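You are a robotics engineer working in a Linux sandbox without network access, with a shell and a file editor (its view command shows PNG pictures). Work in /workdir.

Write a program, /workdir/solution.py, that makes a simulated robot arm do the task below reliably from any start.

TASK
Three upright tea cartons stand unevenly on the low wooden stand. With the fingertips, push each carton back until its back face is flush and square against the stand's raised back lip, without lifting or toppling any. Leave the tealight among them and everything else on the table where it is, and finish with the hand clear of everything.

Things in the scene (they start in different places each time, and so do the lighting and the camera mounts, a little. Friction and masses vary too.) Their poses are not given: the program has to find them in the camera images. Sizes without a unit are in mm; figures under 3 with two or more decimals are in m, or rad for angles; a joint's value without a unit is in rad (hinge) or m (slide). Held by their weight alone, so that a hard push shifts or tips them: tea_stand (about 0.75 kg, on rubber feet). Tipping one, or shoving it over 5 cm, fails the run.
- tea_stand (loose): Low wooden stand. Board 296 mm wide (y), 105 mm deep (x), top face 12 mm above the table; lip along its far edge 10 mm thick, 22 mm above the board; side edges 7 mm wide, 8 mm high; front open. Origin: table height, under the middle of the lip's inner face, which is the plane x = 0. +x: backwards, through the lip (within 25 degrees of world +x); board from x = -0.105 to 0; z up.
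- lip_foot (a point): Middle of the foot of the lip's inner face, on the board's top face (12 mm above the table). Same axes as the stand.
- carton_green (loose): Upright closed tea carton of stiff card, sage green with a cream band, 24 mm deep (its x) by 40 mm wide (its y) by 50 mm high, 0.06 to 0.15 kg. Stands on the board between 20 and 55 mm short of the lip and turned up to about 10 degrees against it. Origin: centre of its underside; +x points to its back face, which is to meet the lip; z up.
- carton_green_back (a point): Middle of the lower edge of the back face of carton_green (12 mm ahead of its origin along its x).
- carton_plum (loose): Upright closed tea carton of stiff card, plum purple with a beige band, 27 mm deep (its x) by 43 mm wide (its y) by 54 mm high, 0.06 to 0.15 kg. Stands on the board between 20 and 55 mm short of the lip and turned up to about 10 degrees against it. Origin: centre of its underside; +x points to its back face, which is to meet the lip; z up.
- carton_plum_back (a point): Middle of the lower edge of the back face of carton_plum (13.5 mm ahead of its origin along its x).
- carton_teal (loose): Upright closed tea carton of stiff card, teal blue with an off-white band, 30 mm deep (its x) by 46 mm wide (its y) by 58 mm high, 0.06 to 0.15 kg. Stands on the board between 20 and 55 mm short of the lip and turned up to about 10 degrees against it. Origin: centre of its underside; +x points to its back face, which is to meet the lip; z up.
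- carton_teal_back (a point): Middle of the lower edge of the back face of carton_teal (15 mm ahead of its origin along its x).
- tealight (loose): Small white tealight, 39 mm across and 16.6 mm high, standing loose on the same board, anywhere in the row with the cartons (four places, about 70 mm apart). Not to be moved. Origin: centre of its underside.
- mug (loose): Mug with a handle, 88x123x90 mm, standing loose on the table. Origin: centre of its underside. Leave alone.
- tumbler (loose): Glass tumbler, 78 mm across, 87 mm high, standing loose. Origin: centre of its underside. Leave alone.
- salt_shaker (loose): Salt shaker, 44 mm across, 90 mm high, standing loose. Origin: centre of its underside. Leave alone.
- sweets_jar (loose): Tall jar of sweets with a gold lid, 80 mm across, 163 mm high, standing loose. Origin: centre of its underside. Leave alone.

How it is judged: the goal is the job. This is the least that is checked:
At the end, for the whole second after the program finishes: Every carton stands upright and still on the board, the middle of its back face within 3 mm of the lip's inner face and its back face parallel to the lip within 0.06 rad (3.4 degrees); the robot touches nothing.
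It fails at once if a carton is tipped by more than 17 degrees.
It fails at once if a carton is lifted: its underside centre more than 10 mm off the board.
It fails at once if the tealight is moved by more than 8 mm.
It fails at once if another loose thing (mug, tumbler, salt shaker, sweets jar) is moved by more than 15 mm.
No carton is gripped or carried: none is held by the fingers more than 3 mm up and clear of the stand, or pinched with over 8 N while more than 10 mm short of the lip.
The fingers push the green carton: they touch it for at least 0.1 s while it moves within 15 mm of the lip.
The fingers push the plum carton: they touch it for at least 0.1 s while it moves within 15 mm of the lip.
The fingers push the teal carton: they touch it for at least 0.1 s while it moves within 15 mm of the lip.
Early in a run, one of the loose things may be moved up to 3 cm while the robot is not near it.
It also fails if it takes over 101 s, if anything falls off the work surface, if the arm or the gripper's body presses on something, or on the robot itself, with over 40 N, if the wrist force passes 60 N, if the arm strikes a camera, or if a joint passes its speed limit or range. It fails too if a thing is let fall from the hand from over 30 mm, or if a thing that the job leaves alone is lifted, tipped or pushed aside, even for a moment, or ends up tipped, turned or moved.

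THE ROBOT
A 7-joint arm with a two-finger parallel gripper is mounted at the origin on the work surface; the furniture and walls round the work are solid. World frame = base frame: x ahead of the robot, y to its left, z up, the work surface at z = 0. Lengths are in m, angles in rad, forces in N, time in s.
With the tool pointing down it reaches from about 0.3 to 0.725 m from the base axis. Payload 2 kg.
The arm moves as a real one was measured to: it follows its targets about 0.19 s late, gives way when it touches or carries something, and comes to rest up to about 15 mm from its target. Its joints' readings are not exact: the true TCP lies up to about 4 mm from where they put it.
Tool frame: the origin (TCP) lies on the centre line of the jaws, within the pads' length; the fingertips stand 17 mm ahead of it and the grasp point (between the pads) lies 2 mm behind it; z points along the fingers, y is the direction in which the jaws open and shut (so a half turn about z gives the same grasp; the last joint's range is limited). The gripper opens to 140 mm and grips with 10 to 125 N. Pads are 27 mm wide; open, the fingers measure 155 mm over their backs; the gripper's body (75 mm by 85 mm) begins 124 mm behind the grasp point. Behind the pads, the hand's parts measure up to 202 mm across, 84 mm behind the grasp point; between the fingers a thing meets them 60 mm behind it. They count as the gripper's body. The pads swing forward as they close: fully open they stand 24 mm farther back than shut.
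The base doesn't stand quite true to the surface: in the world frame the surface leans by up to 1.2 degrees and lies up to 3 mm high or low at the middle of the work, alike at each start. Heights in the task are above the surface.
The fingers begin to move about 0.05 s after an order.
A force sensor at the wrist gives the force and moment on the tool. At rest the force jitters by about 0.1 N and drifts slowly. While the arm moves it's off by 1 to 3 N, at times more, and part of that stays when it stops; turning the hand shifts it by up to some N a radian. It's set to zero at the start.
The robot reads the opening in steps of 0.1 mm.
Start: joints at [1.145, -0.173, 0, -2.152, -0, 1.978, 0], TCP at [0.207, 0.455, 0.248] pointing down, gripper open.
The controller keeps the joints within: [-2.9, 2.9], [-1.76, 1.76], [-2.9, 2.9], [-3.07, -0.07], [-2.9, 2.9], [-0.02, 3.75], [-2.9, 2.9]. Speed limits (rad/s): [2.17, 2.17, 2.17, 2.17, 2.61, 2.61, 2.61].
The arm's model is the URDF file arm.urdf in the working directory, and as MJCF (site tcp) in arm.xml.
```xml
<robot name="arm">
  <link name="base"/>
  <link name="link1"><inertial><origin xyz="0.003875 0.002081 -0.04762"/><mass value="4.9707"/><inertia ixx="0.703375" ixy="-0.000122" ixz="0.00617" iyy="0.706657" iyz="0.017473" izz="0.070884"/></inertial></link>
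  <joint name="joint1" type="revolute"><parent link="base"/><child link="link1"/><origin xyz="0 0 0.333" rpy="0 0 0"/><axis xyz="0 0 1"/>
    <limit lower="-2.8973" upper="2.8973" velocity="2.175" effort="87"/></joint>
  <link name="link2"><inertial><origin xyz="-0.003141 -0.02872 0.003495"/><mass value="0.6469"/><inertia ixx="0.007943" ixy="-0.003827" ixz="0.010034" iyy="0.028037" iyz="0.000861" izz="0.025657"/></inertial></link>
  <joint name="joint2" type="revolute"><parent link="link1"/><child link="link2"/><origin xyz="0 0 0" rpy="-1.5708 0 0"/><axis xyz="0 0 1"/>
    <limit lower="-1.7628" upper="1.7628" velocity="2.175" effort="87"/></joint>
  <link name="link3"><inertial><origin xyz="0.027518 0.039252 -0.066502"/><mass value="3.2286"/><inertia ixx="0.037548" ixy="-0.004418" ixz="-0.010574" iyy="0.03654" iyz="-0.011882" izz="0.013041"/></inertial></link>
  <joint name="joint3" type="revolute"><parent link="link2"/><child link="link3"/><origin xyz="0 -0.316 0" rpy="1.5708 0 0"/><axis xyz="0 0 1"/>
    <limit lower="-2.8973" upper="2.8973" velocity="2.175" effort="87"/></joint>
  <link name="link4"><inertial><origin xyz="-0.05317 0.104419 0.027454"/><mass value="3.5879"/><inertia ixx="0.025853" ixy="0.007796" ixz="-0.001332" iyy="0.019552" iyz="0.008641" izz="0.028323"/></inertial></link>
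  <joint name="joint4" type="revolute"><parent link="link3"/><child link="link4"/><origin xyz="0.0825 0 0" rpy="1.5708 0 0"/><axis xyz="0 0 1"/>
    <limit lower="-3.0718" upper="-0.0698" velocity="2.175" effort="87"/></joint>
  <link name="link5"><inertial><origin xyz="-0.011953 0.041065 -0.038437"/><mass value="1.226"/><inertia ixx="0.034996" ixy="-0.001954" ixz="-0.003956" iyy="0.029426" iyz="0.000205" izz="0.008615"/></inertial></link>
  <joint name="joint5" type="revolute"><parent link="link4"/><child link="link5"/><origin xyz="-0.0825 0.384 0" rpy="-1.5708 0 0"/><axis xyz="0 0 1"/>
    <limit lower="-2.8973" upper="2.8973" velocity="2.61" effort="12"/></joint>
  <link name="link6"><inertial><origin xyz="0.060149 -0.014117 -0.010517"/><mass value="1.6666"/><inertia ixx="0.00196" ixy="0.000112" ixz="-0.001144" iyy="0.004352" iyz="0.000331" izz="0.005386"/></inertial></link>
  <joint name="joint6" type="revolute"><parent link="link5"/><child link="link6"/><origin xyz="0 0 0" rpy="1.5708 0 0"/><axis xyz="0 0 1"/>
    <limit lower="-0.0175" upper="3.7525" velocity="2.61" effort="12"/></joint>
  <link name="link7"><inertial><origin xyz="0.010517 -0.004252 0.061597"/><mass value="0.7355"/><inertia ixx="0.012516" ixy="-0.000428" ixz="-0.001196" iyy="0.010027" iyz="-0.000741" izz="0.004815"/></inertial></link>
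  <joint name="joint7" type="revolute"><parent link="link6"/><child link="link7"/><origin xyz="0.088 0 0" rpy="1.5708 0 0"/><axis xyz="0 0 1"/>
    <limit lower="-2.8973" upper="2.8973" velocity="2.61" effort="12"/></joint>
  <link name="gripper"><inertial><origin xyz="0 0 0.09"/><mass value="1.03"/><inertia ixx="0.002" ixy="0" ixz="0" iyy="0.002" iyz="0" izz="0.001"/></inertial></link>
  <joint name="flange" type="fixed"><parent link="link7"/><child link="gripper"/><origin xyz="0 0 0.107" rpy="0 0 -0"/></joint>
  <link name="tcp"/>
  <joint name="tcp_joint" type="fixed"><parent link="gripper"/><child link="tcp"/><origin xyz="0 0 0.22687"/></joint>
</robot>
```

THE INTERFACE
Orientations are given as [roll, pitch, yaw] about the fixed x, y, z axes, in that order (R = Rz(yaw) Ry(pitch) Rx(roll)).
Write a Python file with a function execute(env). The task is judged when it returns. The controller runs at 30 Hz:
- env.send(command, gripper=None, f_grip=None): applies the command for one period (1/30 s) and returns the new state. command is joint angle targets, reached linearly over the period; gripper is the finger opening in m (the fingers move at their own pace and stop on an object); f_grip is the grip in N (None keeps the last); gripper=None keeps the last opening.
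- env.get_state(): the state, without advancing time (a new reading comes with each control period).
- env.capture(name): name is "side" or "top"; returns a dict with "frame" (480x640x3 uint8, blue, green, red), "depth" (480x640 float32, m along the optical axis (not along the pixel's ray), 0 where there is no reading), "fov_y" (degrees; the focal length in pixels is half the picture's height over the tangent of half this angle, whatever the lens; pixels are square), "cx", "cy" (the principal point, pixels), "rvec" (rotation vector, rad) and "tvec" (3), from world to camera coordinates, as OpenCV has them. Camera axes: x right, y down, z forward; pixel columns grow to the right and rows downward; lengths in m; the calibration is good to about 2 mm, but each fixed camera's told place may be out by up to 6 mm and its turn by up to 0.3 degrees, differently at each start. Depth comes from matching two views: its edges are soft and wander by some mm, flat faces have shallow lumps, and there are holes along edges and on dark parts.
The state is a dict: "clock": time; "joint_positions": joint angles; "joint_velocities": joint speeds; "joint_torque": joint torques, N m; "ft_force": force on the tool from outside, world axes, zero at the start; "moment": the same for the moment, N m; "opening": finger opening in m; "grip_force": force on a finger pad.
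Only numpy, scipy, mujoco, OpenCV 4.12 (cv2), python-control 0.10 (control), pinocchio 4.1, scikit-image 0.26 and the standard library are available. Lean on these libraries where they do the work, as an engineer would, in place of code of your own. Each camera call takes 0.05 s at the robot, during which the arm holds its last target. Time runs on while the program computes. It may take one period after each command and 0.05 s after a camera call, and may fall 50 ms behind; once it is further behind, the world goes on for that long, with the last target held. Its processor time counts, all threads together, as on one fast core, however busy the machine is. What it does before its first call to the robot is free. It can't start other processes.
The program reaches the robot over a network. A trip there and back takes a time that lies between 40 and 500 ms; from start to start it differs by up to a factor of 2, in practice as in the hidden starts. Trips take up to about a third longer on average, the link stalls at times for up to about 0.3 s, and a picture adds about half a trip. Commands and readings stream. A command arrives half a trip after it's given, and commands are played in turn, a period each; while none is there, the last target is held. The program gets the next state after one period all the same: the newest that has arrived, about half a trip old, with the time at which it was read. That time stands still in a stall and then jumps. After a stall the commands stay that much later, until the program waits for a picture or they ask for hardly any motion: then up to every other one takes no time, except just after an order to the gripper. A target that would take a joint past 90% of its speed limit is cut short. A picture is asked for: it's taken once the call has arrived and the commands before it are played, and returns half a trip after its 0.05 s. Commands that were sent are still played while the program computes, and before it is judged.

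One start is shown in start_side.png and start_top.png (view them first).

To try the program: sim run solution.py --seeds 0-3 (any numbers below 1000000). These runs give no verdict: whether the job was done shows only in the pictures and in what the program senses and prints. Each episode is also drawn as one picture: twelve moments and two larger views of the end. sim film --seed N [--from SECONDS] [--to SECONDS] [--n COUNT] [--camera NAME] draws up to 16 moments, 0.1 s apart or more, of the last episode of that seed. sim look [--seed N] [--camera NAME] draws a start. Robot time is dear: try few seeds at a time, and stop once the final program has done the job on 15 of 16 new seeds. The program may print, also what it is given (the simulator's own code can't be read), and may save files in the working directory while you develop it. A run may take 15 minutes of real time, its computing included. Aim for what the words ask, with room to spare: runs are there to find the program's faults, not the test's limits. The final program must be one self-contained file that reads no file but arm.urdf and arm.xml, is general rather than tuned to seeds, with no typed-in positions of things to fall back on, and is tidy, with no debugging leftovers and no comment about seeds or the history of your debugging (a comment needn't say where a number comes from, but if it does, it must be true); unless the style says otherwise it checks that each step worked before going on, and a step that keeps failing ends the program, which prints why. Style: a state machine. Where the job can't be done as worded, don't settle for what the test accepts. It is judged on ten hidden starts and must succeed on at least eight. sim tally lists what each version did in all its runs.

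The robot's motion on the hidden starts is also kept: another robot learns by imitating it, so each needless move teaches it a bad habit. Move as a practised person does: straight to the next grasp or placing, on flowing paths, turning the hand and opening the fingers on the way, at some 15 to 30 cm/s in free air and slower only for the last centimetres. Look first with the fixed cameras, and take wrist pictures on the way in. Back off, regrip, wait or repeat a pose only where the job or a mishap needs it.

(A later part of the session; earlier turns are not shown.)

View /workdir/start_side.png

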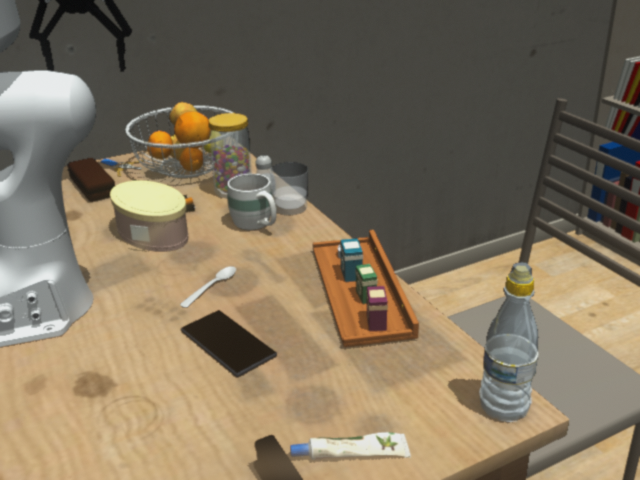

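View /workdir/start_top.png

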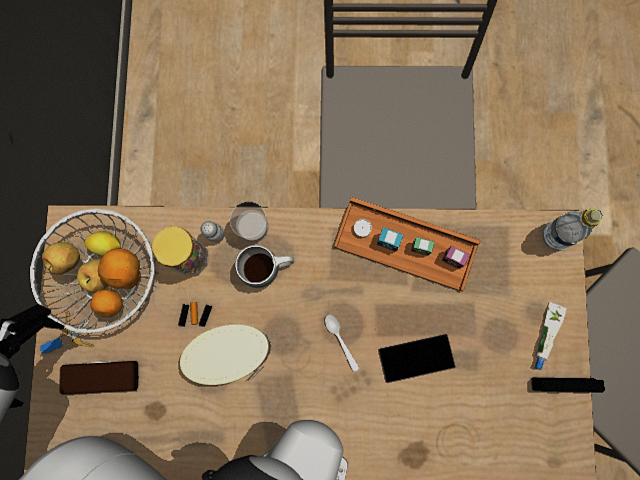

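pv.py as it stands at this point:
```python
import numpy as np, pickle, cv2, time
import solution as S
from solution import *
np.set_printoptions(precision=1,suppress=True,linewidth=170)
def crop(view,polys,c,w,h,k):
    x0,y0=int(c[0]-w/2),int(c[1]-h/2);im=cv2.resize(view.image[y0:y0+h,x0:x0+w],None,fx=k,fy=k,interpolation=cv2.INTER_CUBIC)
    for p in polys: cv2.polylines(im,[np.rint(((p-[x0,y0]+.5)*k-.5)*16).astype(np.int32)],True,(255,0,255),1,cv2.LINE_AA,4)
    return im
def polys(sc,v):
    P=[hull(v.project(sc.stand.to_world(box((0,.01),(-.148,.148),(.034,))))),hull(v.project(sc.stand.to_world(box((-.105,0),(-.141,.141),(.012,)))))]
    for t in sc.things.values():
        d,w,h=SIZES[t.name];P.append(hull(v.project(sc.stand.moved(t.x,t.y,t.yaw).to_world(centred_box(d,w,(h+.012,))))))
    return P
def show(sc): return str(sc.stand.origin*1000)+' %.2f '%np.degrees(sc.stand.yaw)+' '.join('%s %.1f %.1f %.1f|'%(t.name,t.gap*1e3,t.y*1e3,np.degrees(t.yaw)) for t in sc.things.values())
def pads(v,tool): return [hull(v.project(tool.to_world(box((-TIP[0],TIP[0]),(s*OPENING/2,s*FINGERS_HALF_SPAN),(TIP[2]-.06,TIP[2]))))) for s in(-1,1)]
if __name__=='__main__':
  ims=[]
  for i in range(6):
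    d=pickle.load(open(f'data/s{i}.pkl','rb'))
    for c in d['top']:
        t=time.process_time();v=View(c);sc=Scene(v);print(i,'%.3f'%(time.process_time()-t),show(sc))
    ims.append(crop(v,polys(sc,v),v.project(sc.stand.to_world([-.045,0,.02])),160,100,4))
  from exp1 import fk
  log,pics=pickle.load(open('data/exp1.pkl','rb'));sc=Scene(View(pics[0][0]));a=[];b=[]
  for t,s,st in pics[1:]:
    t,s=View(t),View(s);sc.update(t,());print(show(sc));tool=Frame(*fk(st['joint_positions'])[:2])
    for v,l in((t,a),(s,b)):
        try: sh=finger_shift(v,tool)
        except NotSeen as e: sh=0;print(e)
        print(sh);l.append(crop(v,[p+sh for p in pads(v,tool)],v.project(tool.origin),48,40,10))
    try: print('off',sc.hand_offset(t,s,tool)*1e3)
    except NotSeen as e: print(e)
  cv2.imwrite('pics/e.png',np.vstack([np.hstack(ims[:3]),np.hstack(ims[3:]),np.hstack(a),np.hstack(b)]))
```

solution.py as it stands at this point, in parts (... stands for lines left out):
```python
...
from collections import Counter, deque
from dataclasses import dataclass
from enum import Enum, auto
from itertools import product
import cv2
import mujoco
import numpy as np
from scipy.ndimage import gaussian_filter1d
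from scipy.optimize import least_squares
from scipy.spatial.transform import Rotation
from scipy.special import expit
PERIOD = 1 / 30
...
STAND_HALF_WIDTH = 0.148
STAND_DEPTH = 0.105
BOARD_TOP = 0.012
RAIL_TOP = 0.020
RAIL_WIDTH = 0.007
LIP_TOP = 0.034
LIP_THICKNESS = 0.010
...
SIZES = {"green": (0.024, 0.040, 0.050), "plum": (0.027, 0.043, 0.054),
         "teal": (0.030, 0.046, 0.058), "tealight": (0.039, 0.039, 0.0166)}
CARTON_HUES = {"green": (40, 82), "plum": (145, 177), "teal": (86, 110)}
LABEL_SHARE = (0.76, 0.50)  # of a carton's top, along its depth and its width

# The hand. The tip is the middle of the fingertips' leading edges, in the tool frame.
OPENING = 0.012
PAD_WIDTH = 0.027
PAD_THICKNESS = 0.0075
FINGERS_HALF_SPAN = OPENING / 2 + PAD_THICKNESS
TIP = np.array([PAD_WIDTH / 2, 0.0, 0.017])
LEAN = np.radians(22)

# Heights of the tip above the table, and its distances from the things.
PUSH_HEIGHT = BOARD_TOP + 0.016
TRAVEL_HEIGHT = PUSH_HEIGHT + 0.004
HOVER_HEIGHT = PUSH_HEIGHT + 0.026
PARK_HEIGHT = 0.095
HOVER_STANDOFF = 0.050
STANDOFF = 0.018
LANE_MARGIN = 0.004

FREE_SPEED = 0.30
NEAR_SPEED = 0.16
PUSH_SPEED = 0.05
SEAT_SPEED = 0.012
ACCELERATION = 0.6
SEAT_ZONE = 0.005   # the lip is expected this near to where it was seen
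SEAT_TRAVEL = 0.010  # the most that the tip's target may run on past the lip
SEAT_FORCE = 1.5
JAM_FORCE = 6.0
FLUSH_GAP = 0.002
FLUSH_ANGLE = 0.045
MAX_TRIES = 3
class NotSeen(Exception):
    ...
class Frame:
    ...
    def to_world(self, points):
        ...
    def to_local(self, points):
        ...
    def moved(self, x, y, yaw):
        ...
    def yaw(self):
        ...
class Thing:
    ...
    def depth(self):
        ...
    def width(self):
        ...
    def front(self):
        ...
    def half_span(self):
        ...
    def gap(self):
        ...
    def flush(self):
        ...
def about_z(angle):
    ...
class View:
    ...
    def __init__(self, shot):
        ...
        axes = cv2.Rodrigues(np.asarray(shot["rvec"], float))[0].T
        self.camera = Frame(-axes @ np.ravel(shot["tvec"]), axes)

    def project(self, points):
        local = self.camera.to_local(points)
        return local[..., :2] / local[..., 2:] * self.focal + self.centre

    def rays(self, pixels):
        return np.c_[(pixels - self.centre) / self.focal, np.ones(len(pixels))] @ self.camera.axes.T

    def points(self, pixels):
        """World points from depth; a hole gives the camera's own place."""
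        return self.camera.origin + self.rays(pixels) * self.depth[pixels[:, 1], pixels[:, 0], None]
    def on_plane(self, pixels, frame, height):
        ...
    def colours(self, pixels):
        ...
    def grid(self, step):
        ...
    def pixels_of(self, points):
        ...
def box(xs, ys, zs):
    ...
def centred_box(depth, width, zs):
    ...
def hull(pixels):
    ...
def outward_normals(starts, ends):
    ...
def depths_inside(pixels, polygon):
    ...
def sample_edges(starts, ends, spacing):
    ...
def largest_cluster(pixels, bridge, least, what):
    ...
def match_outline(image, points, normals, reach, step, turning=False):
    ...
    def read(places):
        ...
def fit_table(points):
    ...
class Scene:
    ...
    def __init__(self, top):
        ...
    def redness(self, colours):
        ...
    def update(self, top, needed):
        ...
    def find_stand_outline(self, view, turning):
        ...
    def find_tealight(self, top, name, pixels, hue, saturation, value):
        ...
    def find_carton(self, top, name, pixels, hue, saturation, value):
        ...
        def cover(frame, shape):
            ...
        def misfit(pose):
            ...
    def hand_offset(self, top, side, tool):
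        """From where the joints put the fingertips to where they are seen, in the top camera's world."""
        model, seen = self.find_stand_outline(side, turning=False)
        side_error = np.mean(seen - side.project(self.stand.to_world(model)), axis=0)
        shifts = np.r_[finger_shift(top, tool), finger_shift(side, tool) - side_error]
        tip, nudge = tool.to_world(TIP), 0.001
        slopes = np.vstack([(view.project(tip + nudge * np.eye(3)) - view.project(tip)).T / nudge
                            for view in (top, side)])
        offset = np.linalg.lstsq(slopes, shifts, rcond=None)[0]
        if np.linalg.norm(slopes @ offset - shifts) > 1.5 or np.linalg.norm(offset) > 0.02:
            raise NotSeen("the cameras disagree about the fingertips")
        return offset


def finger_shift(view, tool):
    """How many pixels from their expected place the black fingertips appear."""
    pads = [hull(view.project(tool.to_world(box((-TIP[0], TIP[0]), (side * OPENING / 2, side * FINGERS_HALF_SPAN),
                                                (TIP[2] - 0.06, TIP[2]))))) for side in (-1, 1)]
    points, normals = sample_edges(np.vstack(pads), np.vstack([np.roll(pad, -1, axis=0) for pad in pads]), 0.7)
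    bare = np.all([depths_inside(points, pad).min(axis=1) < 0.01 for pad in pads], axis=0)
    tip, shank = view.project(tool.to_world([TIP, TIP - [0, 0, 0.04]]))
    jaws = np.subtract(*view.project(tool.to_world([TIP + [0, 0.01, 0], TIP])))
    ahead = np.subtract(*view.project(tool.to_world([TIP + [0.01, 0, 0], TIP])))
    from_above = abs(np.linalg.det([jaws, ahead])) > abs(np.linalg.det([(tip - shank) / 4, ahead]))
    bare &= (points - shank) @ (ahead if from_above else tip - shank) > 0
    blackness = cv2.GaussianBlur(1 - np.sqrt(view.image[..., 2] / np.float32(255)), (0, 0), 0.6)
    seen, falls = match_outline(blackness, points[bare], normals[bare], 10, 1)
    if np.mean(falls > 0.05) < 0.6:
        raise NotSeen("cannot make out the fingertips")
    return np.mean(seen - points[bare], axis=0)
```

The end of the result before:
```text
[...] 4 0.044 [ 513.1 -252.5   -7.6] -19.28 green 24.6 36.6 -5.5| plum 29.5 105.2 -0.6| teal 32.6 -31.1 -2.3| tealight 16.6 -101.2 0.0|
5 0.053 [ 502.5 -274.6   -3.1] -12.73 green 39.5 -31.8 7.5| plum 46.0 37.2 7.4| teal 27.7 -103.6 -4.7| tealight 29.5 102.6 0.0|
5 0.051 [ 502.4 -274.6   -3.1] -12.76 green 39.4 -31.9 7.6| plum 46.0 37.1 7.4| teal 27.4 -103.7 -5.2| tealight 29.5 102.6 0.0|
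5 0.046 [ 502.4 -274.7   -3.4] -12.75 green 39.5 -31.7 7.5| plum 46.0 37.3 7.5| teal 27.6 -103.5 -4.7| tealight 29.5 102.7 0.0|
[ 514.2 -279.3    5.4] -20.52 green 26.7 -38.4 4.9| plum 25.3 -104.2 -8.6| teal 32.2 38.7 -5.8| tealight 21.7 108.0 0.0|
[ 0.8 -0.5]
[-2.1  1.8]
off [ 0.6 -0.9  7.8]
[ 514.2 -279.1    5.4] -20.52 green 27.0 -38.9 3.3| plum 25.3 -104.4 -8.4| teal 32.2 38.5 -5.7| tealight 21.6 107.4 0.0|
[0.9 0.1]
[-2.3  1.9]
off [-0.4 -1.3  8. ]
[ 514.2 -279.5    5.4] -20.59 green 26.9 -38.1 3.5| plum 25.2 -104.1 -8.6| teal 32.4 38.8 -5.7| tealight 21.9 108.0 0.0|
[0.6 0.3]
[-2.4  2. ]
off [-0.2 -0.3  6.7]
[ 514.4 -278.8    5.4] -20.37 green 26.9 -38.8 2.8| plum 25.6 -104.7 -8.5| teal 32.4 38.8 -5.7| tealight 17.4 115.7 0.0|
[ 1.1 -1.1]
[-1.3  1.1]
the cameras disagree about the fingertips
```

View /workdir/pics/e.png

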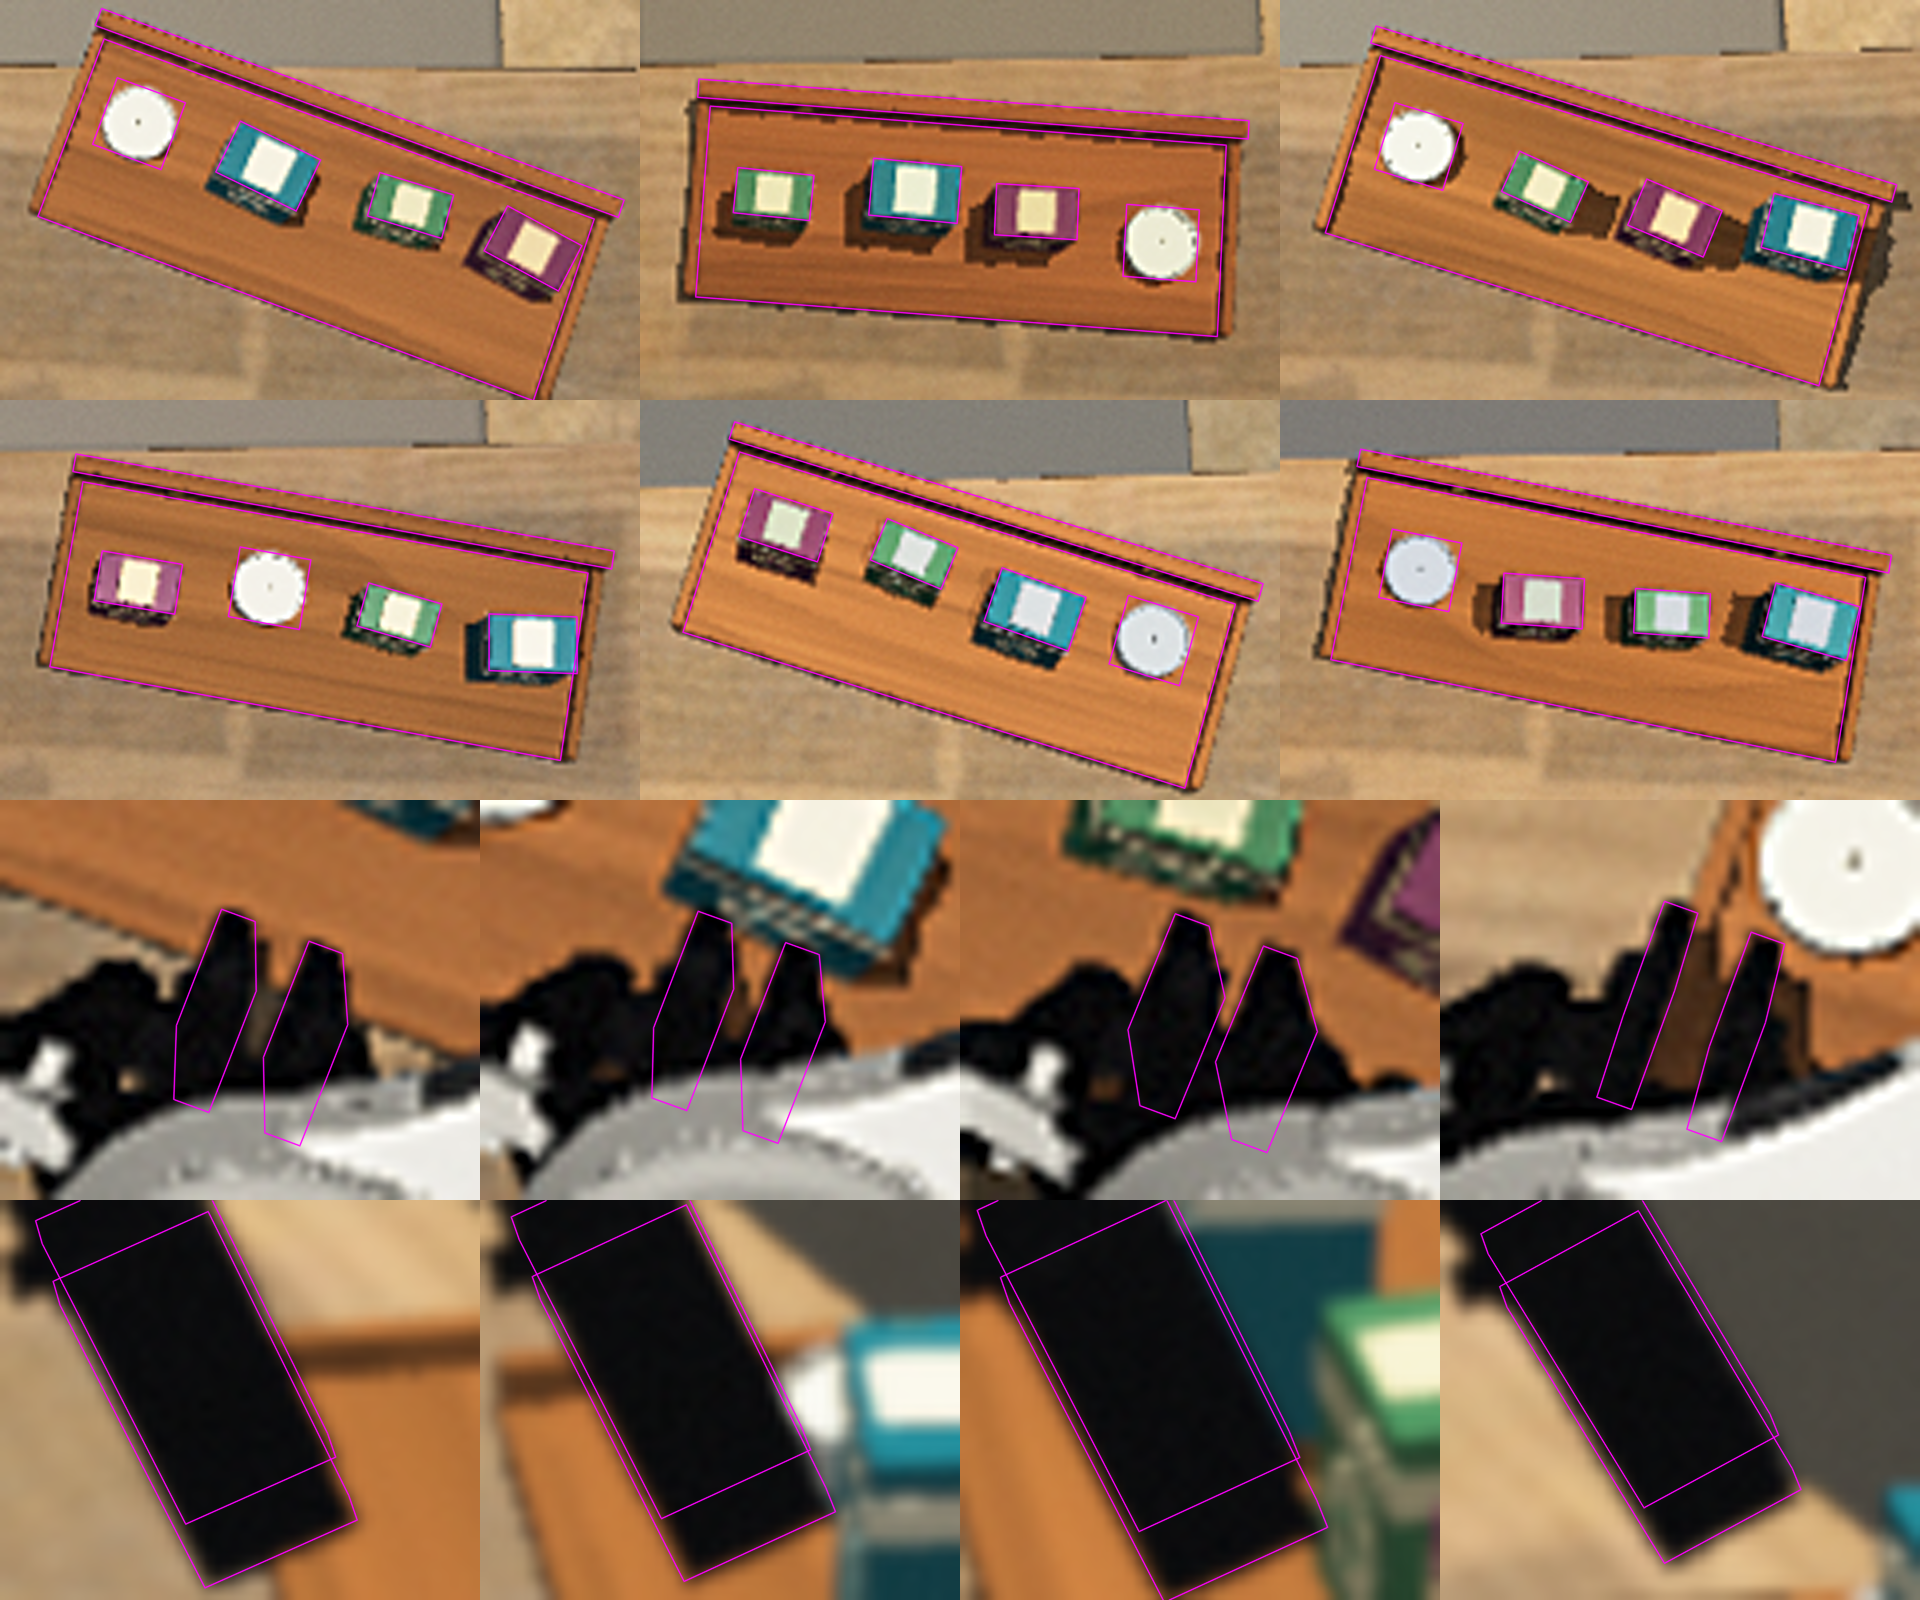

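```bash
cd /workdir; python - <<'E'
s=open('part1.py').read()
a=s.index("    tip, shank = view.project");b=s.index("    blackness =")
s=s[:a]+"""    shank = TIP - [0, 0, 0.04]
    cut, ahead = view.project(tool.to_world([shank, shank + 0.01 * np.array(showing)]))
    bare &= (points - cut) @ (ahead - cut) > 0
"""+s[b:]
s=s.replace('''def finger_shift(view, tool):
    """How many pixels from their expected place the black fingertips appear."""''','''def finger_shift(view, tool, showing):
    """How many pixels from their expected place the black fingertips appear.

    `showing` is the tool direction in which they stick out from the rest of the hand in this view.
    """''')
s=s.replace("finger_shift(top, tool), finger_shift(side, tool) -","finger_shift(top, tool, (1, 0, 0)), finger_shift(side, tool, (0, 0, 1)) -")
s=s.replace("""        offset = np.linalg.lstsq(slopes, shifts, rcond=None)[0]
        if np.linalg.norm(slopes @ offset - shifts) > 1.5 or""","""        used = [0, 1, 3]  # the side picture's column is kept as a check
        offset = np.linalg.solve(slopes[used], shifts[used])
        if np.linalg.norm(slopes @ offset - shifts) > 3 or""")
s=s.replace("view.image[..., 2] / np.float32(255)","cv2.cvtColor(view.image, cv2.COLOR_BGR2GRAY) / np.float32(255)")
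s+='''

# -------------------------------------------------------------------- motion

def bezier(*controls):
    """Points along a Bezier curve."""
    share = np.linspace(0, 1, 60)[:, None, None]
    points = np.array(controls, float)[None]
    while points.shape[1] > 1:
        points = (1 - share) * points[:, :-1] + share * points[:, 1:]
    return points[:, 0]


def timed(*legs):
    """One point a period along legs of (points, top speed), flowing from rest to rest."""
    points = np.vstack([leg for leg, _ in legs])
    limits = np.concatenate([np.full(len(leg), speed) for leg, speed in legs])
    limits[[0, -1]] = 0
    lengths = np.linalg.norm(np.diff(points, axis=0), axis=1)
    gained = 2 * ACCELERATION * np.r_[0, np.cumsum(lengths)]
    speeding_up = np.minimum.accumulate(limits ** 2 - gained) + gained
    slowing_down = np.minimum.accumulate((limits ** 2 + gained)[::-1])[::-1] - gained
    speeds = np.sqrt(np.minimum(speeding_up, slowing_down).clip(1e-12))
    times = np.r_[0, np.cumsum(2 * lengths / (speeds[:-1] + speeds[1:]))]
    ticks = np.arange(-2 * PERIOD, times[-1] + 3 * PERIOD, PERIOD)
    samples = np.column_stack([np.interp(ticks, times, column) for column in points.T])
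    return gaussian_filter1d(samples, 1.5, axis=0, mode="nearest")


class Arm:
    """Steers the tip along world paths, making up for the soft servo's lag and friction."""

    # The servo, as fitted to logged motion: springs and dampers in the joints and at the flange.
    JOINT_STIFFNESS = np.diag([40, 30, 50, 25, 35, 25, 10])
    JOINT_DAMPING = np.diag([4, 6, 5, 5, 3, 2, 1])
    FLANGE_STIFFNESS = np.diag([400, 400, 400, 15, 15, 15])
    FLANGE_DAMPING = np.diag([37, 37, 37, 2, 2, 2])
    FRICTION = np.array([0.73, 0.91, 0.63, 0.73, 0.88, 0.78, 0.35])
    TORQUE_BIAS = np.array([0.04, -0.05, -0.12, -0.69, 0.10, -0.25, 0.04])

    # The wrist is nearly straight when the hand leans, so roll gives way to keep joints 3 and 5 calm.
    POSE_WEIGHTS = np.array([1, 1, 1, 0.04, 0.1, 0.3])
    POSTURE_WEIGHTS = np.diag([0, 0, 0.02, 0, 0.005, 0, 0])
    TRIM_RATE = 2.0
    TRIM_LIMIT = 0.008

    def __init__(self, env):
        self.env = env
        self.model = mujoco.MjModel.from_xml_path("arm.xml")
        self.data = mujoco.MjData(self.model)
        self.hand = self.model.body("gripper").id
        self.state = env.get_state()
        self.joints = np.array(self.state["joint_positions"])
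        self.speeds = np.zeros(7)
        self.friction = np.zeros(7)
        self.trim = np.zeros(3)
        self.offset = np.zeros(3)
        self.yaw, self.lean = self.tool.yaw, 0.0
        self.track = deque([self.tip] * 2, maxlen=16)

    def kinematics(self, joints):
        self.data.qpos[:] = joints
        mujoco.mj_fwdPosition(self.model, self.data)
        site = self.data.site("tcp")
        return Frame(site.xpos.copy(), site.xmat.reshape(3, 3).copy())

    def jacobian(self, point):
        jacobian = np.zeros((6, 7))
        mujoco.mj_jac(self.model, self.data, jacobian[:3], jacobian[3:], point, self.hand)
        return jacobian

    @property
    def tool(self):
        return self.kinematics(self.state["joint_positions"])

    @property
    def tip(self):
        return self.tool.to_world(TIP) + self.offset

    @property
    def target(self):
        return self.track[-1] + self.offset

    def solve(self, tip):
        axes = Rotation.from_euler("xyz", [np.pi, -self.lean, self.yaw]).as_matrix()
        joints = self.joints
        for _ in range(3):
            tool = self.kinematics(joints)
            reached = tool.to_world(TIP)
            error = np.r_[tip - reached, Rotation.from_matrix(axes @ tool.axes.T).as_rotvec()]
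            rows = np.vstack([self.POSE_WEIGHTS[:, None] * self.jacobian(reached), self.POSTURE_WEIGHTS])
            wanted = np.r_[self.POSE_WEIGHTS * error, -self.POSTURE_WEIGHTS @ joints]
            joints = joints + np.linalg.solve(rows.T @ rows + 1e-4 * np.eye(7), rows.T @ wanted)
        return joints

    def off_track(self):
        """From the tip to the nearest point of its recent path: an error free of the link's delay."""
        path = np.array(self.track) + self.offset - self.tip
        steps = np.diff(path, axis=0)
        shares = -np.sum(path[:-1] * steps, axis=1) / (np.sum(steps ** 2, axis=1) + 1e-12)
        return min(path[:-1] + shares.clip(0, 1)[:, None] * steps, key=np.linalg.norm)

    def step(self, target):
        """Send the tip to a world point, for one period."""
        self.trim = np.clip(self.trim + self.TRIM_RATE * PERIOD * self.off_track(), -self.TRIM_LIMIT, self.TRIM_LIMIT)
        self.track.append(target - self.offset)
        joints = self.solve(self.track[-1])
        speeds = (joints - self.joints) / PERIOD
        inertia = np.zeros(7)
        mujoco.mj_mulM(self.model, self.data, inertia, (speeds - self.speeds) / PERIOD)
        self.joints, self.speeds = joints, speeds
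        self.friction += 0.5 * (self.TORQUE_BIAS + 0.9 * self.FRICTION * np.tanh(speeds / 0.01) - self.friction)

        flange = self.jacobian(self.data.xpos[self.hand])
        stiffness = self.JOINT_STIFFNESS + flange.T @ self.FLANGE_STIFFNESS @ flange
        damping = self.JOINT_DAMPING + flange.T @ self.FLANGE_DAMPING @ flange
        lead = np.linalg.solve(stiffness, self.friction + damping @ speeds + inertia)
        at_tip = self.jacobian(self.track[-1])[:3]
        give = np.linalg.solve(stiffness, at_tip.T)
        trim = give @ np.linalg.solve(at_tip @ give, self.trim)
        self.state = self.env.send(joints + lead + trim, gripper=OPENING, f_grip=10)

    def follow(self, path, yaw=None):
        """Follow a timed path, turning the hand to its pushing pose at `yaw` on the way."""
        start = np.array([self.yaw, self.lean])
        turn = [self.yaw if yaw is None else yaw, LEAN] - start
        for target, share in zip(path, np.linspace(0, 1, len(path))):
            eased = share ** 2 * (3 - 2 * share)
            # Leaning early, near the base, would fold the elbow to its limit.
            self.yaw, self.lean = start + turn * [eased, eased ** 4]
            self.step(target)


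# ------------------------------------------------------------- state machine

class State(Enum):
    SURVEY = auto()
    APPROACH = auto()
    LOCATE_HAND = auto()
    AIM = auto()
    PUSH = auto()
    MOVE_ON = auto()
    WITHDRAW = auto()
    CHECK = auto()
    DONE = auto()
    FAILED = auto()


class Job:
    """Each state is the method of its name, and returns the next state."""

    def __init__(self, env):
        self.env = env
        self.arm = Arm(env)
        self.scene = None
        self.current = None  # the carton to push next
        self.pushed = None   # the carton whose push is still to be checked
        self.failures = Counter()

    def run(self):
        state = State.SURVEY
        while state not in (State.DONE, State.FAILED):
            try:
                state = getattr(self, state.name.lower())()
            except NotSeen as problem:
                state = self.retry(state, str(problem))
        if state is State.DONE:
            print("Done: all three cartons are flush against the lip.")
        elif self.scene and not self.hand_is_clear():
            self.withdraw()

    def retry(self, state, reason):
        self.failures[reason] += 1
        if self.failures[reason] >= MAX_TRIES:
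            print(f"Giving up after {MAX_TRIES} tries: {reason}.")
            return State.FAILED
        print(f"Trying again: {reason}.")
        return state

    def look(self, camera):
        return View(self.env.capture(camera))

    def here(self):
        return self.scene.stand.to_local(self.arm.target)

    def hand_is_clear(self):
        return self.here()[2] > PARK_HEIGHT - 0.01

    def move(self, *legs):
        stand = self.scene.stand
        self.arm.follow(stand.to_world(timed(*legs)), stand.yaw)

    def next_carton(self):
        """The nearest carton that is still to be pushed, if any."""
        waiting = [self.scene.things[name] for name in CARTON_HUES
                   if name != self.pushed and not self.scene.things[name].flush]
        return min(waiting, key=lambda carton: abs(carton.y - self.here()[1])).name if waiting else None

    def front_between(self, y0, y1):
        """The foremost point of what the fingers pass on going along the row from y0 to y1."""
        reach = abs(y1 - y0) / 2 + FINGERS_HALF_SPAN + LANE_MARGIN
        return min(thing.front for thing in self.scene.things.values()
                   if abs(thing.y - (y0 + y1) / 2) < reach + thing.half_span)

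    def place_at_lip(self, carton):
        """Straight behind the carton, unless a neighbour or the stand's side is in the way."""
        left = STAND_HALF_WIDTH - RAIL_WIDTH
        right = -left
        for other in self.scene.things.values():
            if other is not carton and other.x > carton.front:
                if other.y > carton.y:
                    left = min(left, other.y - other.half_span)
                else:
                    right = max(right, other.y + other.half_span)
        room = min(carton.width / 2 + LANE_MARGIN, (left - right) / 2)
        return np.clip(carton.y, right + room, left - room)

    def survey(self):
        self.scene = Scene(self.look("top"))
        self.current = self.next_carton()
        return State.APPROACH if self.current else State.DONE

    def approach(self):
        """Sweep over the table and down, stopping well short in case something has been moved."""
        carton, start = self.scene.things[self.current], self.here()
        hover = np.array([carton.front - HOVER_STANDOFF, carton.y, HOVER_HEIGHT])
        above = np.r_[hover[:2], start[2]]
        self.move((bezier(start, (start + 2 * above) / 3, above, hover), FREE_SPEED))
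        return State.LOCATE_HAND

    def locate_hand(self):
        top, side = self.look("top"), self.look("side")
        self.arm.state = self.env.get_state()
        self.scene.update(top, needed=[self.current])
        self.arm.offset = self.scene.hand_offset(top, side, self.arm.tool)
        return State.AIM

    def aim(self):
        """Push only from squarely in front of the carton."""
        carton, tip = self.scene.things[self.current], self.scene.stand.to_local(self.arm.tip)
        if abs(tip[1] - carton.y) < carton.front - 0.008 - tip[0]:
            return State.PUSH
        return self.retry(State.MOVE_ON, f"the hand is not lined up with the {carton.name} carton")

    def push(self):
        """Slide the carton back, slowly at the end, until the lip is felt."""
        stand, carton, start = self.scene.stand, self.scene.things[self.current], self.here()
        meet = np.array([carton.front - 0.004, carton.y, PUSH_HEIGHT])
        seat = np.array([max(-carton.depth - SEAT_ZONE, meet[0]), self.place_at_lip(carton), PUSH_HEIGHT])
        end = np.r_[SEAT_TRAVEL - carton.depth, seat[1:]]
        path = timed((bezier(start, np.r_[0.7 * start[0] + 0.3 * meet[0], meet[1:]], meet), NEAR_SPEED),
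                     (bezier(meet, seat), PUSH_SPEED), (bezier(seat, end), SEAT_SPEED))
        forces, sliding = [], 0.0
        for target in stand.to_world(path):
            self.arm.step(target)
            forces.append(-self.arm.state["ft_force"] @ stand.axes[:, 0])
            near_lip = stand.to_local(self.arm.tip)[0] > seat[0]
            if not near_lip:
                sliding = np.median(forces[-15:])
            if np.mean(forces[-3:]) - sliding > (SEAT_FORCE if near_lip else JAM_FORCE):
                break
        self.pushed = self.current
        self.current = self.next_carton()
        return State.MOVE_ON if self.current else State.WITHDRAW

    def move_on(self):
        """Draw back and swing along the row to the front of the next carton."""
        carton, start = self.scene.things[self.current], self.here()
        out = min(start[0], self.front_between(start[1], carton.y) - STANDOFF)
        corner = np.array([out, start[1], max(start[2], TRAVEL_HEIGHT)])
        end = np.array([out, carton.y, corner[2]])
        turned = corner + [0, np.clip(carton.y - start[1], -0.035, 0.035), 0]
        self.move((bezier(start, corner, corner, turned), NEAR_SPEED), (bezier(turned, end), NEAR_SPEED))
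        return State.CHECK

    def withdraw(self):
        start = self.here()
        self.move((bezier(start, start - [0.05, 0, 0], [start[0] - 0.06, start[1], PARK_HEIGHT]), FREE_SPEED))
        return State.CHECK

    def check(self):
        """See how the last push ended, and where the next carton stands now."""
        self.scene.update(self.look("top"), needed=[self.current] if self.current else CARTON_HUES)
        self.arm.state = self.env.get_state()
        pushed, self.pushed = self.scene.things.get(self.pushed), None
        if self.current:
            following = State.AIM
        else:
            self.current = self.next_carton()
            following = State.APPROACH if self.current else State.DONE
        if pushed:
            print(f"{pushed.name}: {1000 * pushed.gap:.1f} mm from the lip, turned {np.degrees(pushed.yaw):.1f} degrees")
            if not pushed.flush:
                return self.retry(following, f"the {pushed.name} carton is not flush")
        return following


def execute(env):
    Job(env).run()
'''
s=s.replace("""        self.pushed = self.current
""","""        reached = stand.to_local(self.arm.tip)
        self.scene.things[carton.name] = Thing(carton.name, reached[0] + carton.depth / 2, reached[1])
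        self.pushed = carton.name
""")
open('solution.py','w').write(s)
E
cat > tail.py <<'E'

import pickle
class Spy:
    def __init__(s,env): s.env=env;s.log=[];s.pics=[];s.job=None;s.st=''
    def get_state(s): return s.env.get_state()
    def capture(s,n):
        c=s.env.capture(n);s.pics.append((n,c,s.env.get_state(),len(s.log)));return c
    def send(s,q,**k):
        r=s.env.send(q,**k);a=s.job.arm
        s.log.append(dict(r,cmd=q.copy(),ref=a.joints.copy(),target=a.target,offset=a.offset,trim=a.trim.copy(),so=s.job.scene.stand.origin,sa=s.job.scene.stand.axes,st=s.st));return r
def execute(env):
    spy=Spy(env);job=spy.job=Job(spy)
    def wrap(n):
        f=getattr(job,n)
        def g():
            spy.st=n;r=f();sc=job.scene
            if n in('survey','locate_hand','check'):
                print('%5.2f %-6s'%(env.get_state()['clock'],n[:6]),(sc.stand.origin*1000).round(1),'%.2f'%np.degrees(sc.stand.yaw),' '.join('%s %.1f %.1f %.1f|'%(t.name[:5],t.gap*1e3,t.y*1e3,np.degrees(t.yaw)) for t in sc.things.values()),(job.arm.offset*1e3).round(1) if n[0]=='l' else '')
            return r
        setattr(job,n,g)
    for s in State:
        if hasattr(job,s.name.lower()): wrap(s.name.lower())
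    try: job.run()
    finally:
        name='data/run_%d.pkl'%int(abs(spy.pics[0][1]['tvec'][0])*1e7);pickle.dump((spy.log,spy.pics),open(name,'wb'));print(name)
E
cat > go.sh <<'E'
#!/bin/bash
cd /workdir; cat solution.py tail.py > dev.py; sim run dev.py --seeds $1 | tee out.txt
awk '/^seed [0-9]+:/{s=$2;sub(":","",s)} /data\/run_/{system("mv "$1" data/r"s".pkl")}' out.txt
E
chmod +x go.sh
cat > dry.py <<'E'
# kinematics-only dry run of approach / push / move_on
import numpy as np,pickle
from solution import *
np.set_printoptions(precision=2,suppress=True,linewidth=170)
class Env:
    def __init__(s,d): s.d=d;s.q=d['s0']['joint_positions'];s.L=[];s.C=[]
    def get_state(s): return dict(joint_positions=s.q,ft_force=np.zeros(3),clock=len(s.L)/30,joint_velocities=np.zeros(7),opening=.012)
    def capture(s,n): return s.d[n][0]
    def send(s,q,**k): s.q=s.job.arm.joints;s.L.append(s.q);s.C.append(q);return s.get_state()
for i,mv in [(i,(0,0,0)) for i in range(6)]+[(1,(-.03,0,0)),(1,(0,0,.5))]:
    e=Env(pickle.load(open(f'data/s{i}.pkl','rb')));j=e.job=Job(e);j.survey();j.scene.stand=j.scene.stand.moved(*mv);j.approach();n=len(e.L)
    while j.push()==State.MOVE_ON: j.move_on();j.scene.things[j.pushed].x=-SIZES[j.pushed][0]/2
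    j.withdraw();L=np.array(e.L);C=np.array(e.C)
    E=np.degrees([Rotation.from_matrix(j.scene.stand.axes.T@j.arm.kinematics(q).axes@np.diag([1,-1,-1])).as_euler('yxz') for q in L[n:]])
    print(i,n/30,len(L)/30,'q4min',L[:,3].min().round(2),C[:,3].min().round(2),'q5',L[:,4].min().round(2),L[:,4].max().round(2),'v',abs(np.diff(L,axis=0)).max(0)*30,'vc',abs(np.diff(C,axis=0)).max(0)*30,'pitch,roll,yaw',E.min(0),E.max(0))
E
python dry.py
```

```text
0 3.3 13.9 q4min -2.95 -2.96 q5 -0.0 0.75 v [0.89 0.79 0.09 0.55 2.09 1.36 2.05] vc [0.9  2.61 0.27 2.67 2.91 1.45 2.87] pitch,roll,yaw [-23.19  -3.33  -0.1 ] [-21.89   0.53  -0.01]
1 2.933333333333333 14.1 q4min -3.12 -3.14 q5 -0.36 0.65 v [1.36 0.96 0.57 0.9  6.75 2.89 5.97] vc [15.69  6.16  6.05 13.12 15.31 12.77 24.15] pitch,roll,yaw [-23.78  -9.47  -0.29] [-22.25  -0.7   -0.02]
2 3.3 14.3 q4min -2.98 -2.99 q5 -0.11 0.79 v [0.91 0.8  0.16 0.56 2.59 1.39 2.28] vc [0.92 2.61 0.57 2.68 3.58 1.51 3.47] pitch,roll,yaw [-24.31  -6.37  -0.23] [-21.86   0.51  -0.  ]
3 3.1666666666666665 15.166666666666666 q4min -3.04 -3.05 q5 -0.48 0.86 v [0.91 0.73 1.29 1.99 8.78 3.6  7.82] vc [ 5.36  6.31 10.99 16.43 24.82 16.84 27.2 ] pitch,roll,yaw [-25.2  -10.31  -0.49] [-22.28   1.14   0.04]
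4 3.1 13.666666666666666 q4min -2.95 -2.97 q5 -0.13 0.39 v [0.81 0.93 0.25 0.5  2.05 1.44 1.82] vc [1.8  2.58 1.05 2.64 3.54 1.8  3.42] pitch,roll,yaw [-24.17  -4.67  -0.17] [-22.25   1.98   0.03]
5 3.3 14.6 q4min -2.98 -2.99 q5 -0.0 0.9 v [0.96 0.75 0.19 0.64 1.25 1.38 1.  ] vc [0.96 2.62 0.38 2.68 1.55 1.46 1.38] pitch,roll,yaw [-22.5   -1.39  -0.04] [-21.65   1.06   0.  ]
1 2.9 14.066666666666666 q4min -3.21 -3.23 q5 -0.45 0.62 v [1.93 1.21 1.26 1.12 8.15 3.17 6.99] vc [20.4   9.66  9.33 14.58 15.09 12.09 23.9 ] pitch,roll,yaw [-23.9   -9.81  -0.31] [-22.42  -0.65  -0.02]
1 3.1 14.266666666666667 q4min -2.97 -2.98 q5 -0.0 0.97 v [1.07 0.73 0.04 0.6  1.07 1.09 0.94] vc [1.06 2.61 0.25 2.67 1.13 1.15 0.97] pitch,roll,yaw [-22.58  -0.69  -0.  ] [-22.13  -0.27   0.01]
```

```bash
cd /workdir; cat > ed.py <<'E'
class Ed:
    def __init__(s): s.s=open('solution.py').read()
    def rep(s,a,b):
        assert s.s.count(a)==1,(s.s.count(a),a); s.s=s.s.replace(a,b)
    def between(s,a,b,n):
        i=s.s.index(a);j=s.s.index(b,i);s.s=s.s[:i]+n+s.s[j:]
    def save(s): open('solution.py','w').write(s.s)
E
python - <<'E'
from ed import Ed
e=Ed()
e.rep("LEAN = np.radians(22)\n","LEAN = np.radians(23)\nTIPS_SHOW_FROM = np.radians(10.5)  # between the fingers and the top camera's line of sight\n")
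e.rep("HOVER_HEIGHT = PUSH_HEIGHT + 0.026\nPARK_HEIGHT = 0.095\nHOVER_STANDOFF = 0.050\n","HOVER_HEIGHT = 0.095\nHOVER_STANDOFF = 0.025\n")
e.s=e.s.replace("PARK_HEIGHT","HOVER_HEIGHT")
e.between("        model, seen = self.find_stand_outline(side","def finger_shift",'''        model, seen = self.find_stand_outline(side, turning=False)
        side_shift = np.mean(seen - side.project(self.stand.to_world(model)), axis=0)
        table = self.stand.to_world(box(np.linspace(-0.25, -0.12, 12), np.linspace(-0.2, 0.2, 30), (0,)))
        pixels = np.rint(side.project(table) + side_shift).astype(int).clip(0, np.flip(side.depth.shape) - 1)
        tip = tool.to_world(TIP)
        range_gap = np.median((side.points(pixels) - table) @ side.sight_line(tip))

        # Along its line of sight the side camera cannot place the fingers: unless the top
        # camera sees them, the truth is taken to lie midway between the two calibrations.
        weight = 60
        rows = [side.slopes(tip), weight * side.sight_line(tip)]
        shifts = [finger_shift(side, tool, (0, 0, 1)) - side_shift, -weight * range_gap / 2]
        if -top.sight_line(tip) @ tool.axes[:, 0] > np.sin(TIPS_SHOW_FROM):
            rows.append(top.slopes(tip))
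            shifts.append(finger_shift(top, tool, (1, 0, 0)))
        rows, shifts = np.vstack(rows), np.hstack(shifts)
        offset = np.linalg.lstsq(rows, shifts, rcond=None)[0]
        if np.linalg.norm(rows @ offset - shifts) > 2 or np.linalg.norm(offset) > 0.02:
            raise NotSeen("the cameras disagree about the fingertips")
        return offset


''')
e.rep('''    def rays(self, pixels):''','''    def slopes(self, point):
        """Pixels per metre of world motion at a point."""
        return (self.project(point + 0.001 * np.eye(3)) - self.project(point)).T / 0.001

    def sight_line(self, point):
        return (point - self.camera.origin) / np.linalg.norm(point - self.camera.origin)

    def rays(self, pixels):''')
e.between("    blackness = cv2","    return np.mean(seen - points",'''    grey = cv2.GaussianBlur(cv2.cvtColor(view.image, cv2.COLOR_BGR2GRAY) / np.float32(255), (0, 0), 0.6)
    # The logarithm singles out black from merely dark; the plain picture then places the edges.
    seen, falls = match_outline(-np.log(grey + np.float32(0.05)), points[bare], normals[bare], 10, 1)
    if np.mean(falls > 0.15) < 0.6:
        raise NotSeen("cannot make out the fingertips")
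    seen, _ = match_outline(-grey, seen, normals[bare], 0.5, 0.5)
''')
e.rep("np.diag([0, 0, 0.02, 0, 0.005, 0, 0])","np.diag([0, 0, 0.03, 0, 0.012, 0, 0])")
e.rep("np.array([1, 1, 1, 0.04, 0.1, 0.3])","np.diag([1, 1, 1, 0.04, 0.2, 0.3])")
e.rep("self.yaw, self.lean = self.tool.yaw, 0.0","self.yaw, self.full_lean = self.tool.yaw, 0.0")
e.between("    def solve(self","        joints = self.joints\n",'''    def solve(self, tip):
        """Joints for a tip position. Near the base the hand leans less, as the elbow cannot fold further."""
        lean = self.full_lean * expit((np.hypot(tip[0], tip[1]) - 0.40) / 0.028)
        axes = Rotation.from_euler("xyz", [np.pi, -lean, self.yaw]).as_matrix()
        weights = self.POSE_WEIGHTS @ np.kron(np.eye(2), about_z(-self.yaw))
''')
e.rep("self.POSE_WEIGHTS[:, None] * self.jacobian","weights @ self.jacobian")
e.rep("self.POSE_WEIGHTS * error","weights @ error")
e.between("    def follow(self","\n\n# ----",'''    def follow(self, path, yaw):
        """Follow a timed path, turning the hand to its pushing pose at `yaw` on the way."""
        start = np.array([self.yaw, self.full_lean])
        for target, share in zip(path, np.linspace(0, 1, len(path))):
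            self.yaw, self.full_lean = start + ([yaw, LEAN] - start) * share ** 2 * (3 - 2 * share)
            self.step(target)
''')
e.rep("    CHECK = auto()\n","    CHECK = auto()\n    STEP_ASIDE = auto()\n")
e.rep("self.retry(state, str(problem))","self.retry(State.STEP_ASIDE if self.scene else state, str(problem))")
e.rep('"""Sweep over the table and down, stopping well short in case something has been moved."""','"""Sweep over the table, stopping above the cartons\' height in case one has been moved."""')
e.between("        self.scene.update(top, needed=[self.current])","    def aim",'''        self.scene.update(top, needed=[self.current] if self.current else [])
        self.arm.offset = self.scene.hand_offset(top, side, self.arm.tool)
        return State.AIM if self.current else State.CHECK

''')
e.rep("if abs(tip[1] - carton.y) < carton.front - 0.008 - tip[0]:","if abs(tip[1] - carton.y) < 0.015 and tip[0] < carton.front - 0.008 or self.hand_is_clear():")
e.rep('"""Push only from squarely in front of the carton."""','"""A push may start from above the row, or from right in front of the carton."""')
e.between("        path = timed((bezier(start, np.r_[0.7","        forces, sliding",'''        if self.hand_is_clear():
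            landing = np.r_[self.front_between(carton.y, carton.y) - HOVER_STANDOFF, meet[1:]]
            above = np.r_[landing[:2], start[2]]
            lead_in = bezier(start, above, above, above, landing, landing, meet)
        else:
            lead_in = bezier(start, np.r_[(start[0] + meet[0]) / 2, meet[1:]], meet)
        path = timed((lead_in, NEAR_SPEED), (bezier(meet, seat), PUSH_SPEED), (bezier(seat, end), SEAT_SPEED))
''')
e.rep('''        self.scene.update(self.look("top"), needed=[self.current] if self.current else CARTON_HUES)''','''        self.scene.update(self.look("top"), needed=[self.current] if self.current else CARTON_HUES)''')
e.rep('''        return following

''','''        return following

    def step_aside(self):
        """Rise and move along the row, to uncover what the hand may be hiding."""
        start = self.here()
        above = np.r_[start[:2], HOVER_HEIGHT]
        aside = above - [0, np.copysign(0.13, start[1]), 0]
        if not self.hand_is_clear():
            self.move((bezier(start, above), NEAR_SPEED))
        self.move((bezier(self.here(), aside), NEAR_SPEED))
        return State.LOCATE_HAND

''')
e.save()
E
sed -i 's/finger_shift(v,tool)/finger_shift(v,tool,(1,0,0) if v is t else (0,0,1))/' pv.py
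python dry.py; python pv.py | tail -16
```

```text
0 3.2666666666666666 14.0 q4min -2.87 -2.87 q5 -0.0 0.29 v [0.86 0.83 0.18 0.62 0.82 1.09 0.78] vc [0.86 2.71 0.26 2.81 1.13 1.15 1.1 ] pitch,roll,yaw [-23.47  -8.56  -0.16] [-22.74  -0.8   -0.02]
1 2.8666666666666667 14.2 q4min -2.98 -3.0 q5 -0.05 0.29 v [0.83 0.99 0.23 0.63 1.29 1.24 1.18] vc [0.83 2.7  0.34 2.81 1.68 1.36 1.64] pitch,roll,yaw [-23.65  -9.5   -0.22] [-18.76  -0.79  -0.02]
2 3.2666666666666666 14.4 q4min -2.9 -2.91 q5 -0.0 0.32 v [0.87 0.85 0.21 0.63 1.04 1.16 0.97] vc [0.87 2.71 0.29 2.82 1.39 1.2  1.34] pitch,roll,yaw [-23.51  -9.41  -0.17] [-22.42  -1.37  -0.03]
3 3.1333333333333333 15.266666666666667 q4min -2.95 -2.95 q5 -0.15 0.61 v [1.35 0.81 0.33 1.79 5.33 4.18 5.02] vc [12.62  9.53  4.54 14.78 16.42 14.58 21.75] pitch,roll,yaw [-23.85 -14.51  -0.4 ] [-21.52  -1.33  -0.05]
4 3.066666666666667 13.766666666666667 q4min -2.88 -2.92 q5 -0.05 0.13 v [0.79 0.93 0.1  0.59 0.43 1.11 0.42] vc [0.79 2.69 0.17 2.8  0.62 1.16 0.58] pitch,roll,yaw [-23.67  -4.54  -0.1 ] [-22.83   2.15   0.04]
5 3.2666666666666666 14.7 q4min -2.94 -2.93 q5 -0.1 0.55 v [0.91 0.84 0.3  0.86 3.17 2.22 2.85] vc [4.04 2.73 1.55 4.13 4.6  3.72 6.42] pitch,roll,yaw [-23.54 -12.79  -0.27] [-21.69  -2.56  -0.06]
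1 2.8333333333333335 14.166666666666666 q4min -2.99 -3.02 q5 -0.05 0.28 v [0.86 1.08 0.24 0.65 1.53 1.35 1.41] vc [0.97 2.71 0.53 2.82 2.07 1.68 2.09] pitch,roll,yaw [-23.36  -9.5   -0.22] [-13.44  -0.38  -0.01]
1 3.0 14.333333333333334 q4min -2.9 -2.9 q5 -0.0 0.86 v [0.93 0.71 0.11 0.66 1.01 1.   1.11] vc [0.93 2.72 0.29 2.83 2.13 1.18 2.39] pitch,roll,yaw [-23.37  -2.21  -0.03] [-13.52   3.04   0.07]
[ 514.2 -279.3    5.4] -20.52 green 26.7 -38.4 4.9| plum 25.3 -104.2 -8.6| teal 32.2 38.7 -5.8| tealight 21.7 108.0 0.0|
[ 0.8 -0.8]
[-1.9  2.1]
off [ 1.  -0.9  7.1]
[ 514.2 -279.1    5.4] -20.52 green 27.0 -38.9 3.3| plum 25.3 -104.4 -8.4| teal 32.2 38.5 -5.7| tealight 21.6 107.4 0.0|
[ 0.9 -0.2]
[-2.1  2.3]
off [ 0.2 -1.1  6.9]
[ 514.2 -279.5    5.4] -20.59 green 26.9 -38.1 3.5| plum 25.2 -104.1 -8.6| teal 32.4 38.8 -5.7| tealight 21.9 108.0 0.0|
[0.5 0.1]
[-2.5  2.5]
off [-0.  -0.2  5.7]
[ 514.4 -278.8    5.4] -20.37 green 26.9 -38.8 2.8| plum 25.6 -104.7 -8.5| teal 32.4 38.8 -5.7| tealight 17.4 115.7 0.0|
[ 1.1 -1.4]
[-1.2  1.6]
the cameras disagree about the fingertips
```

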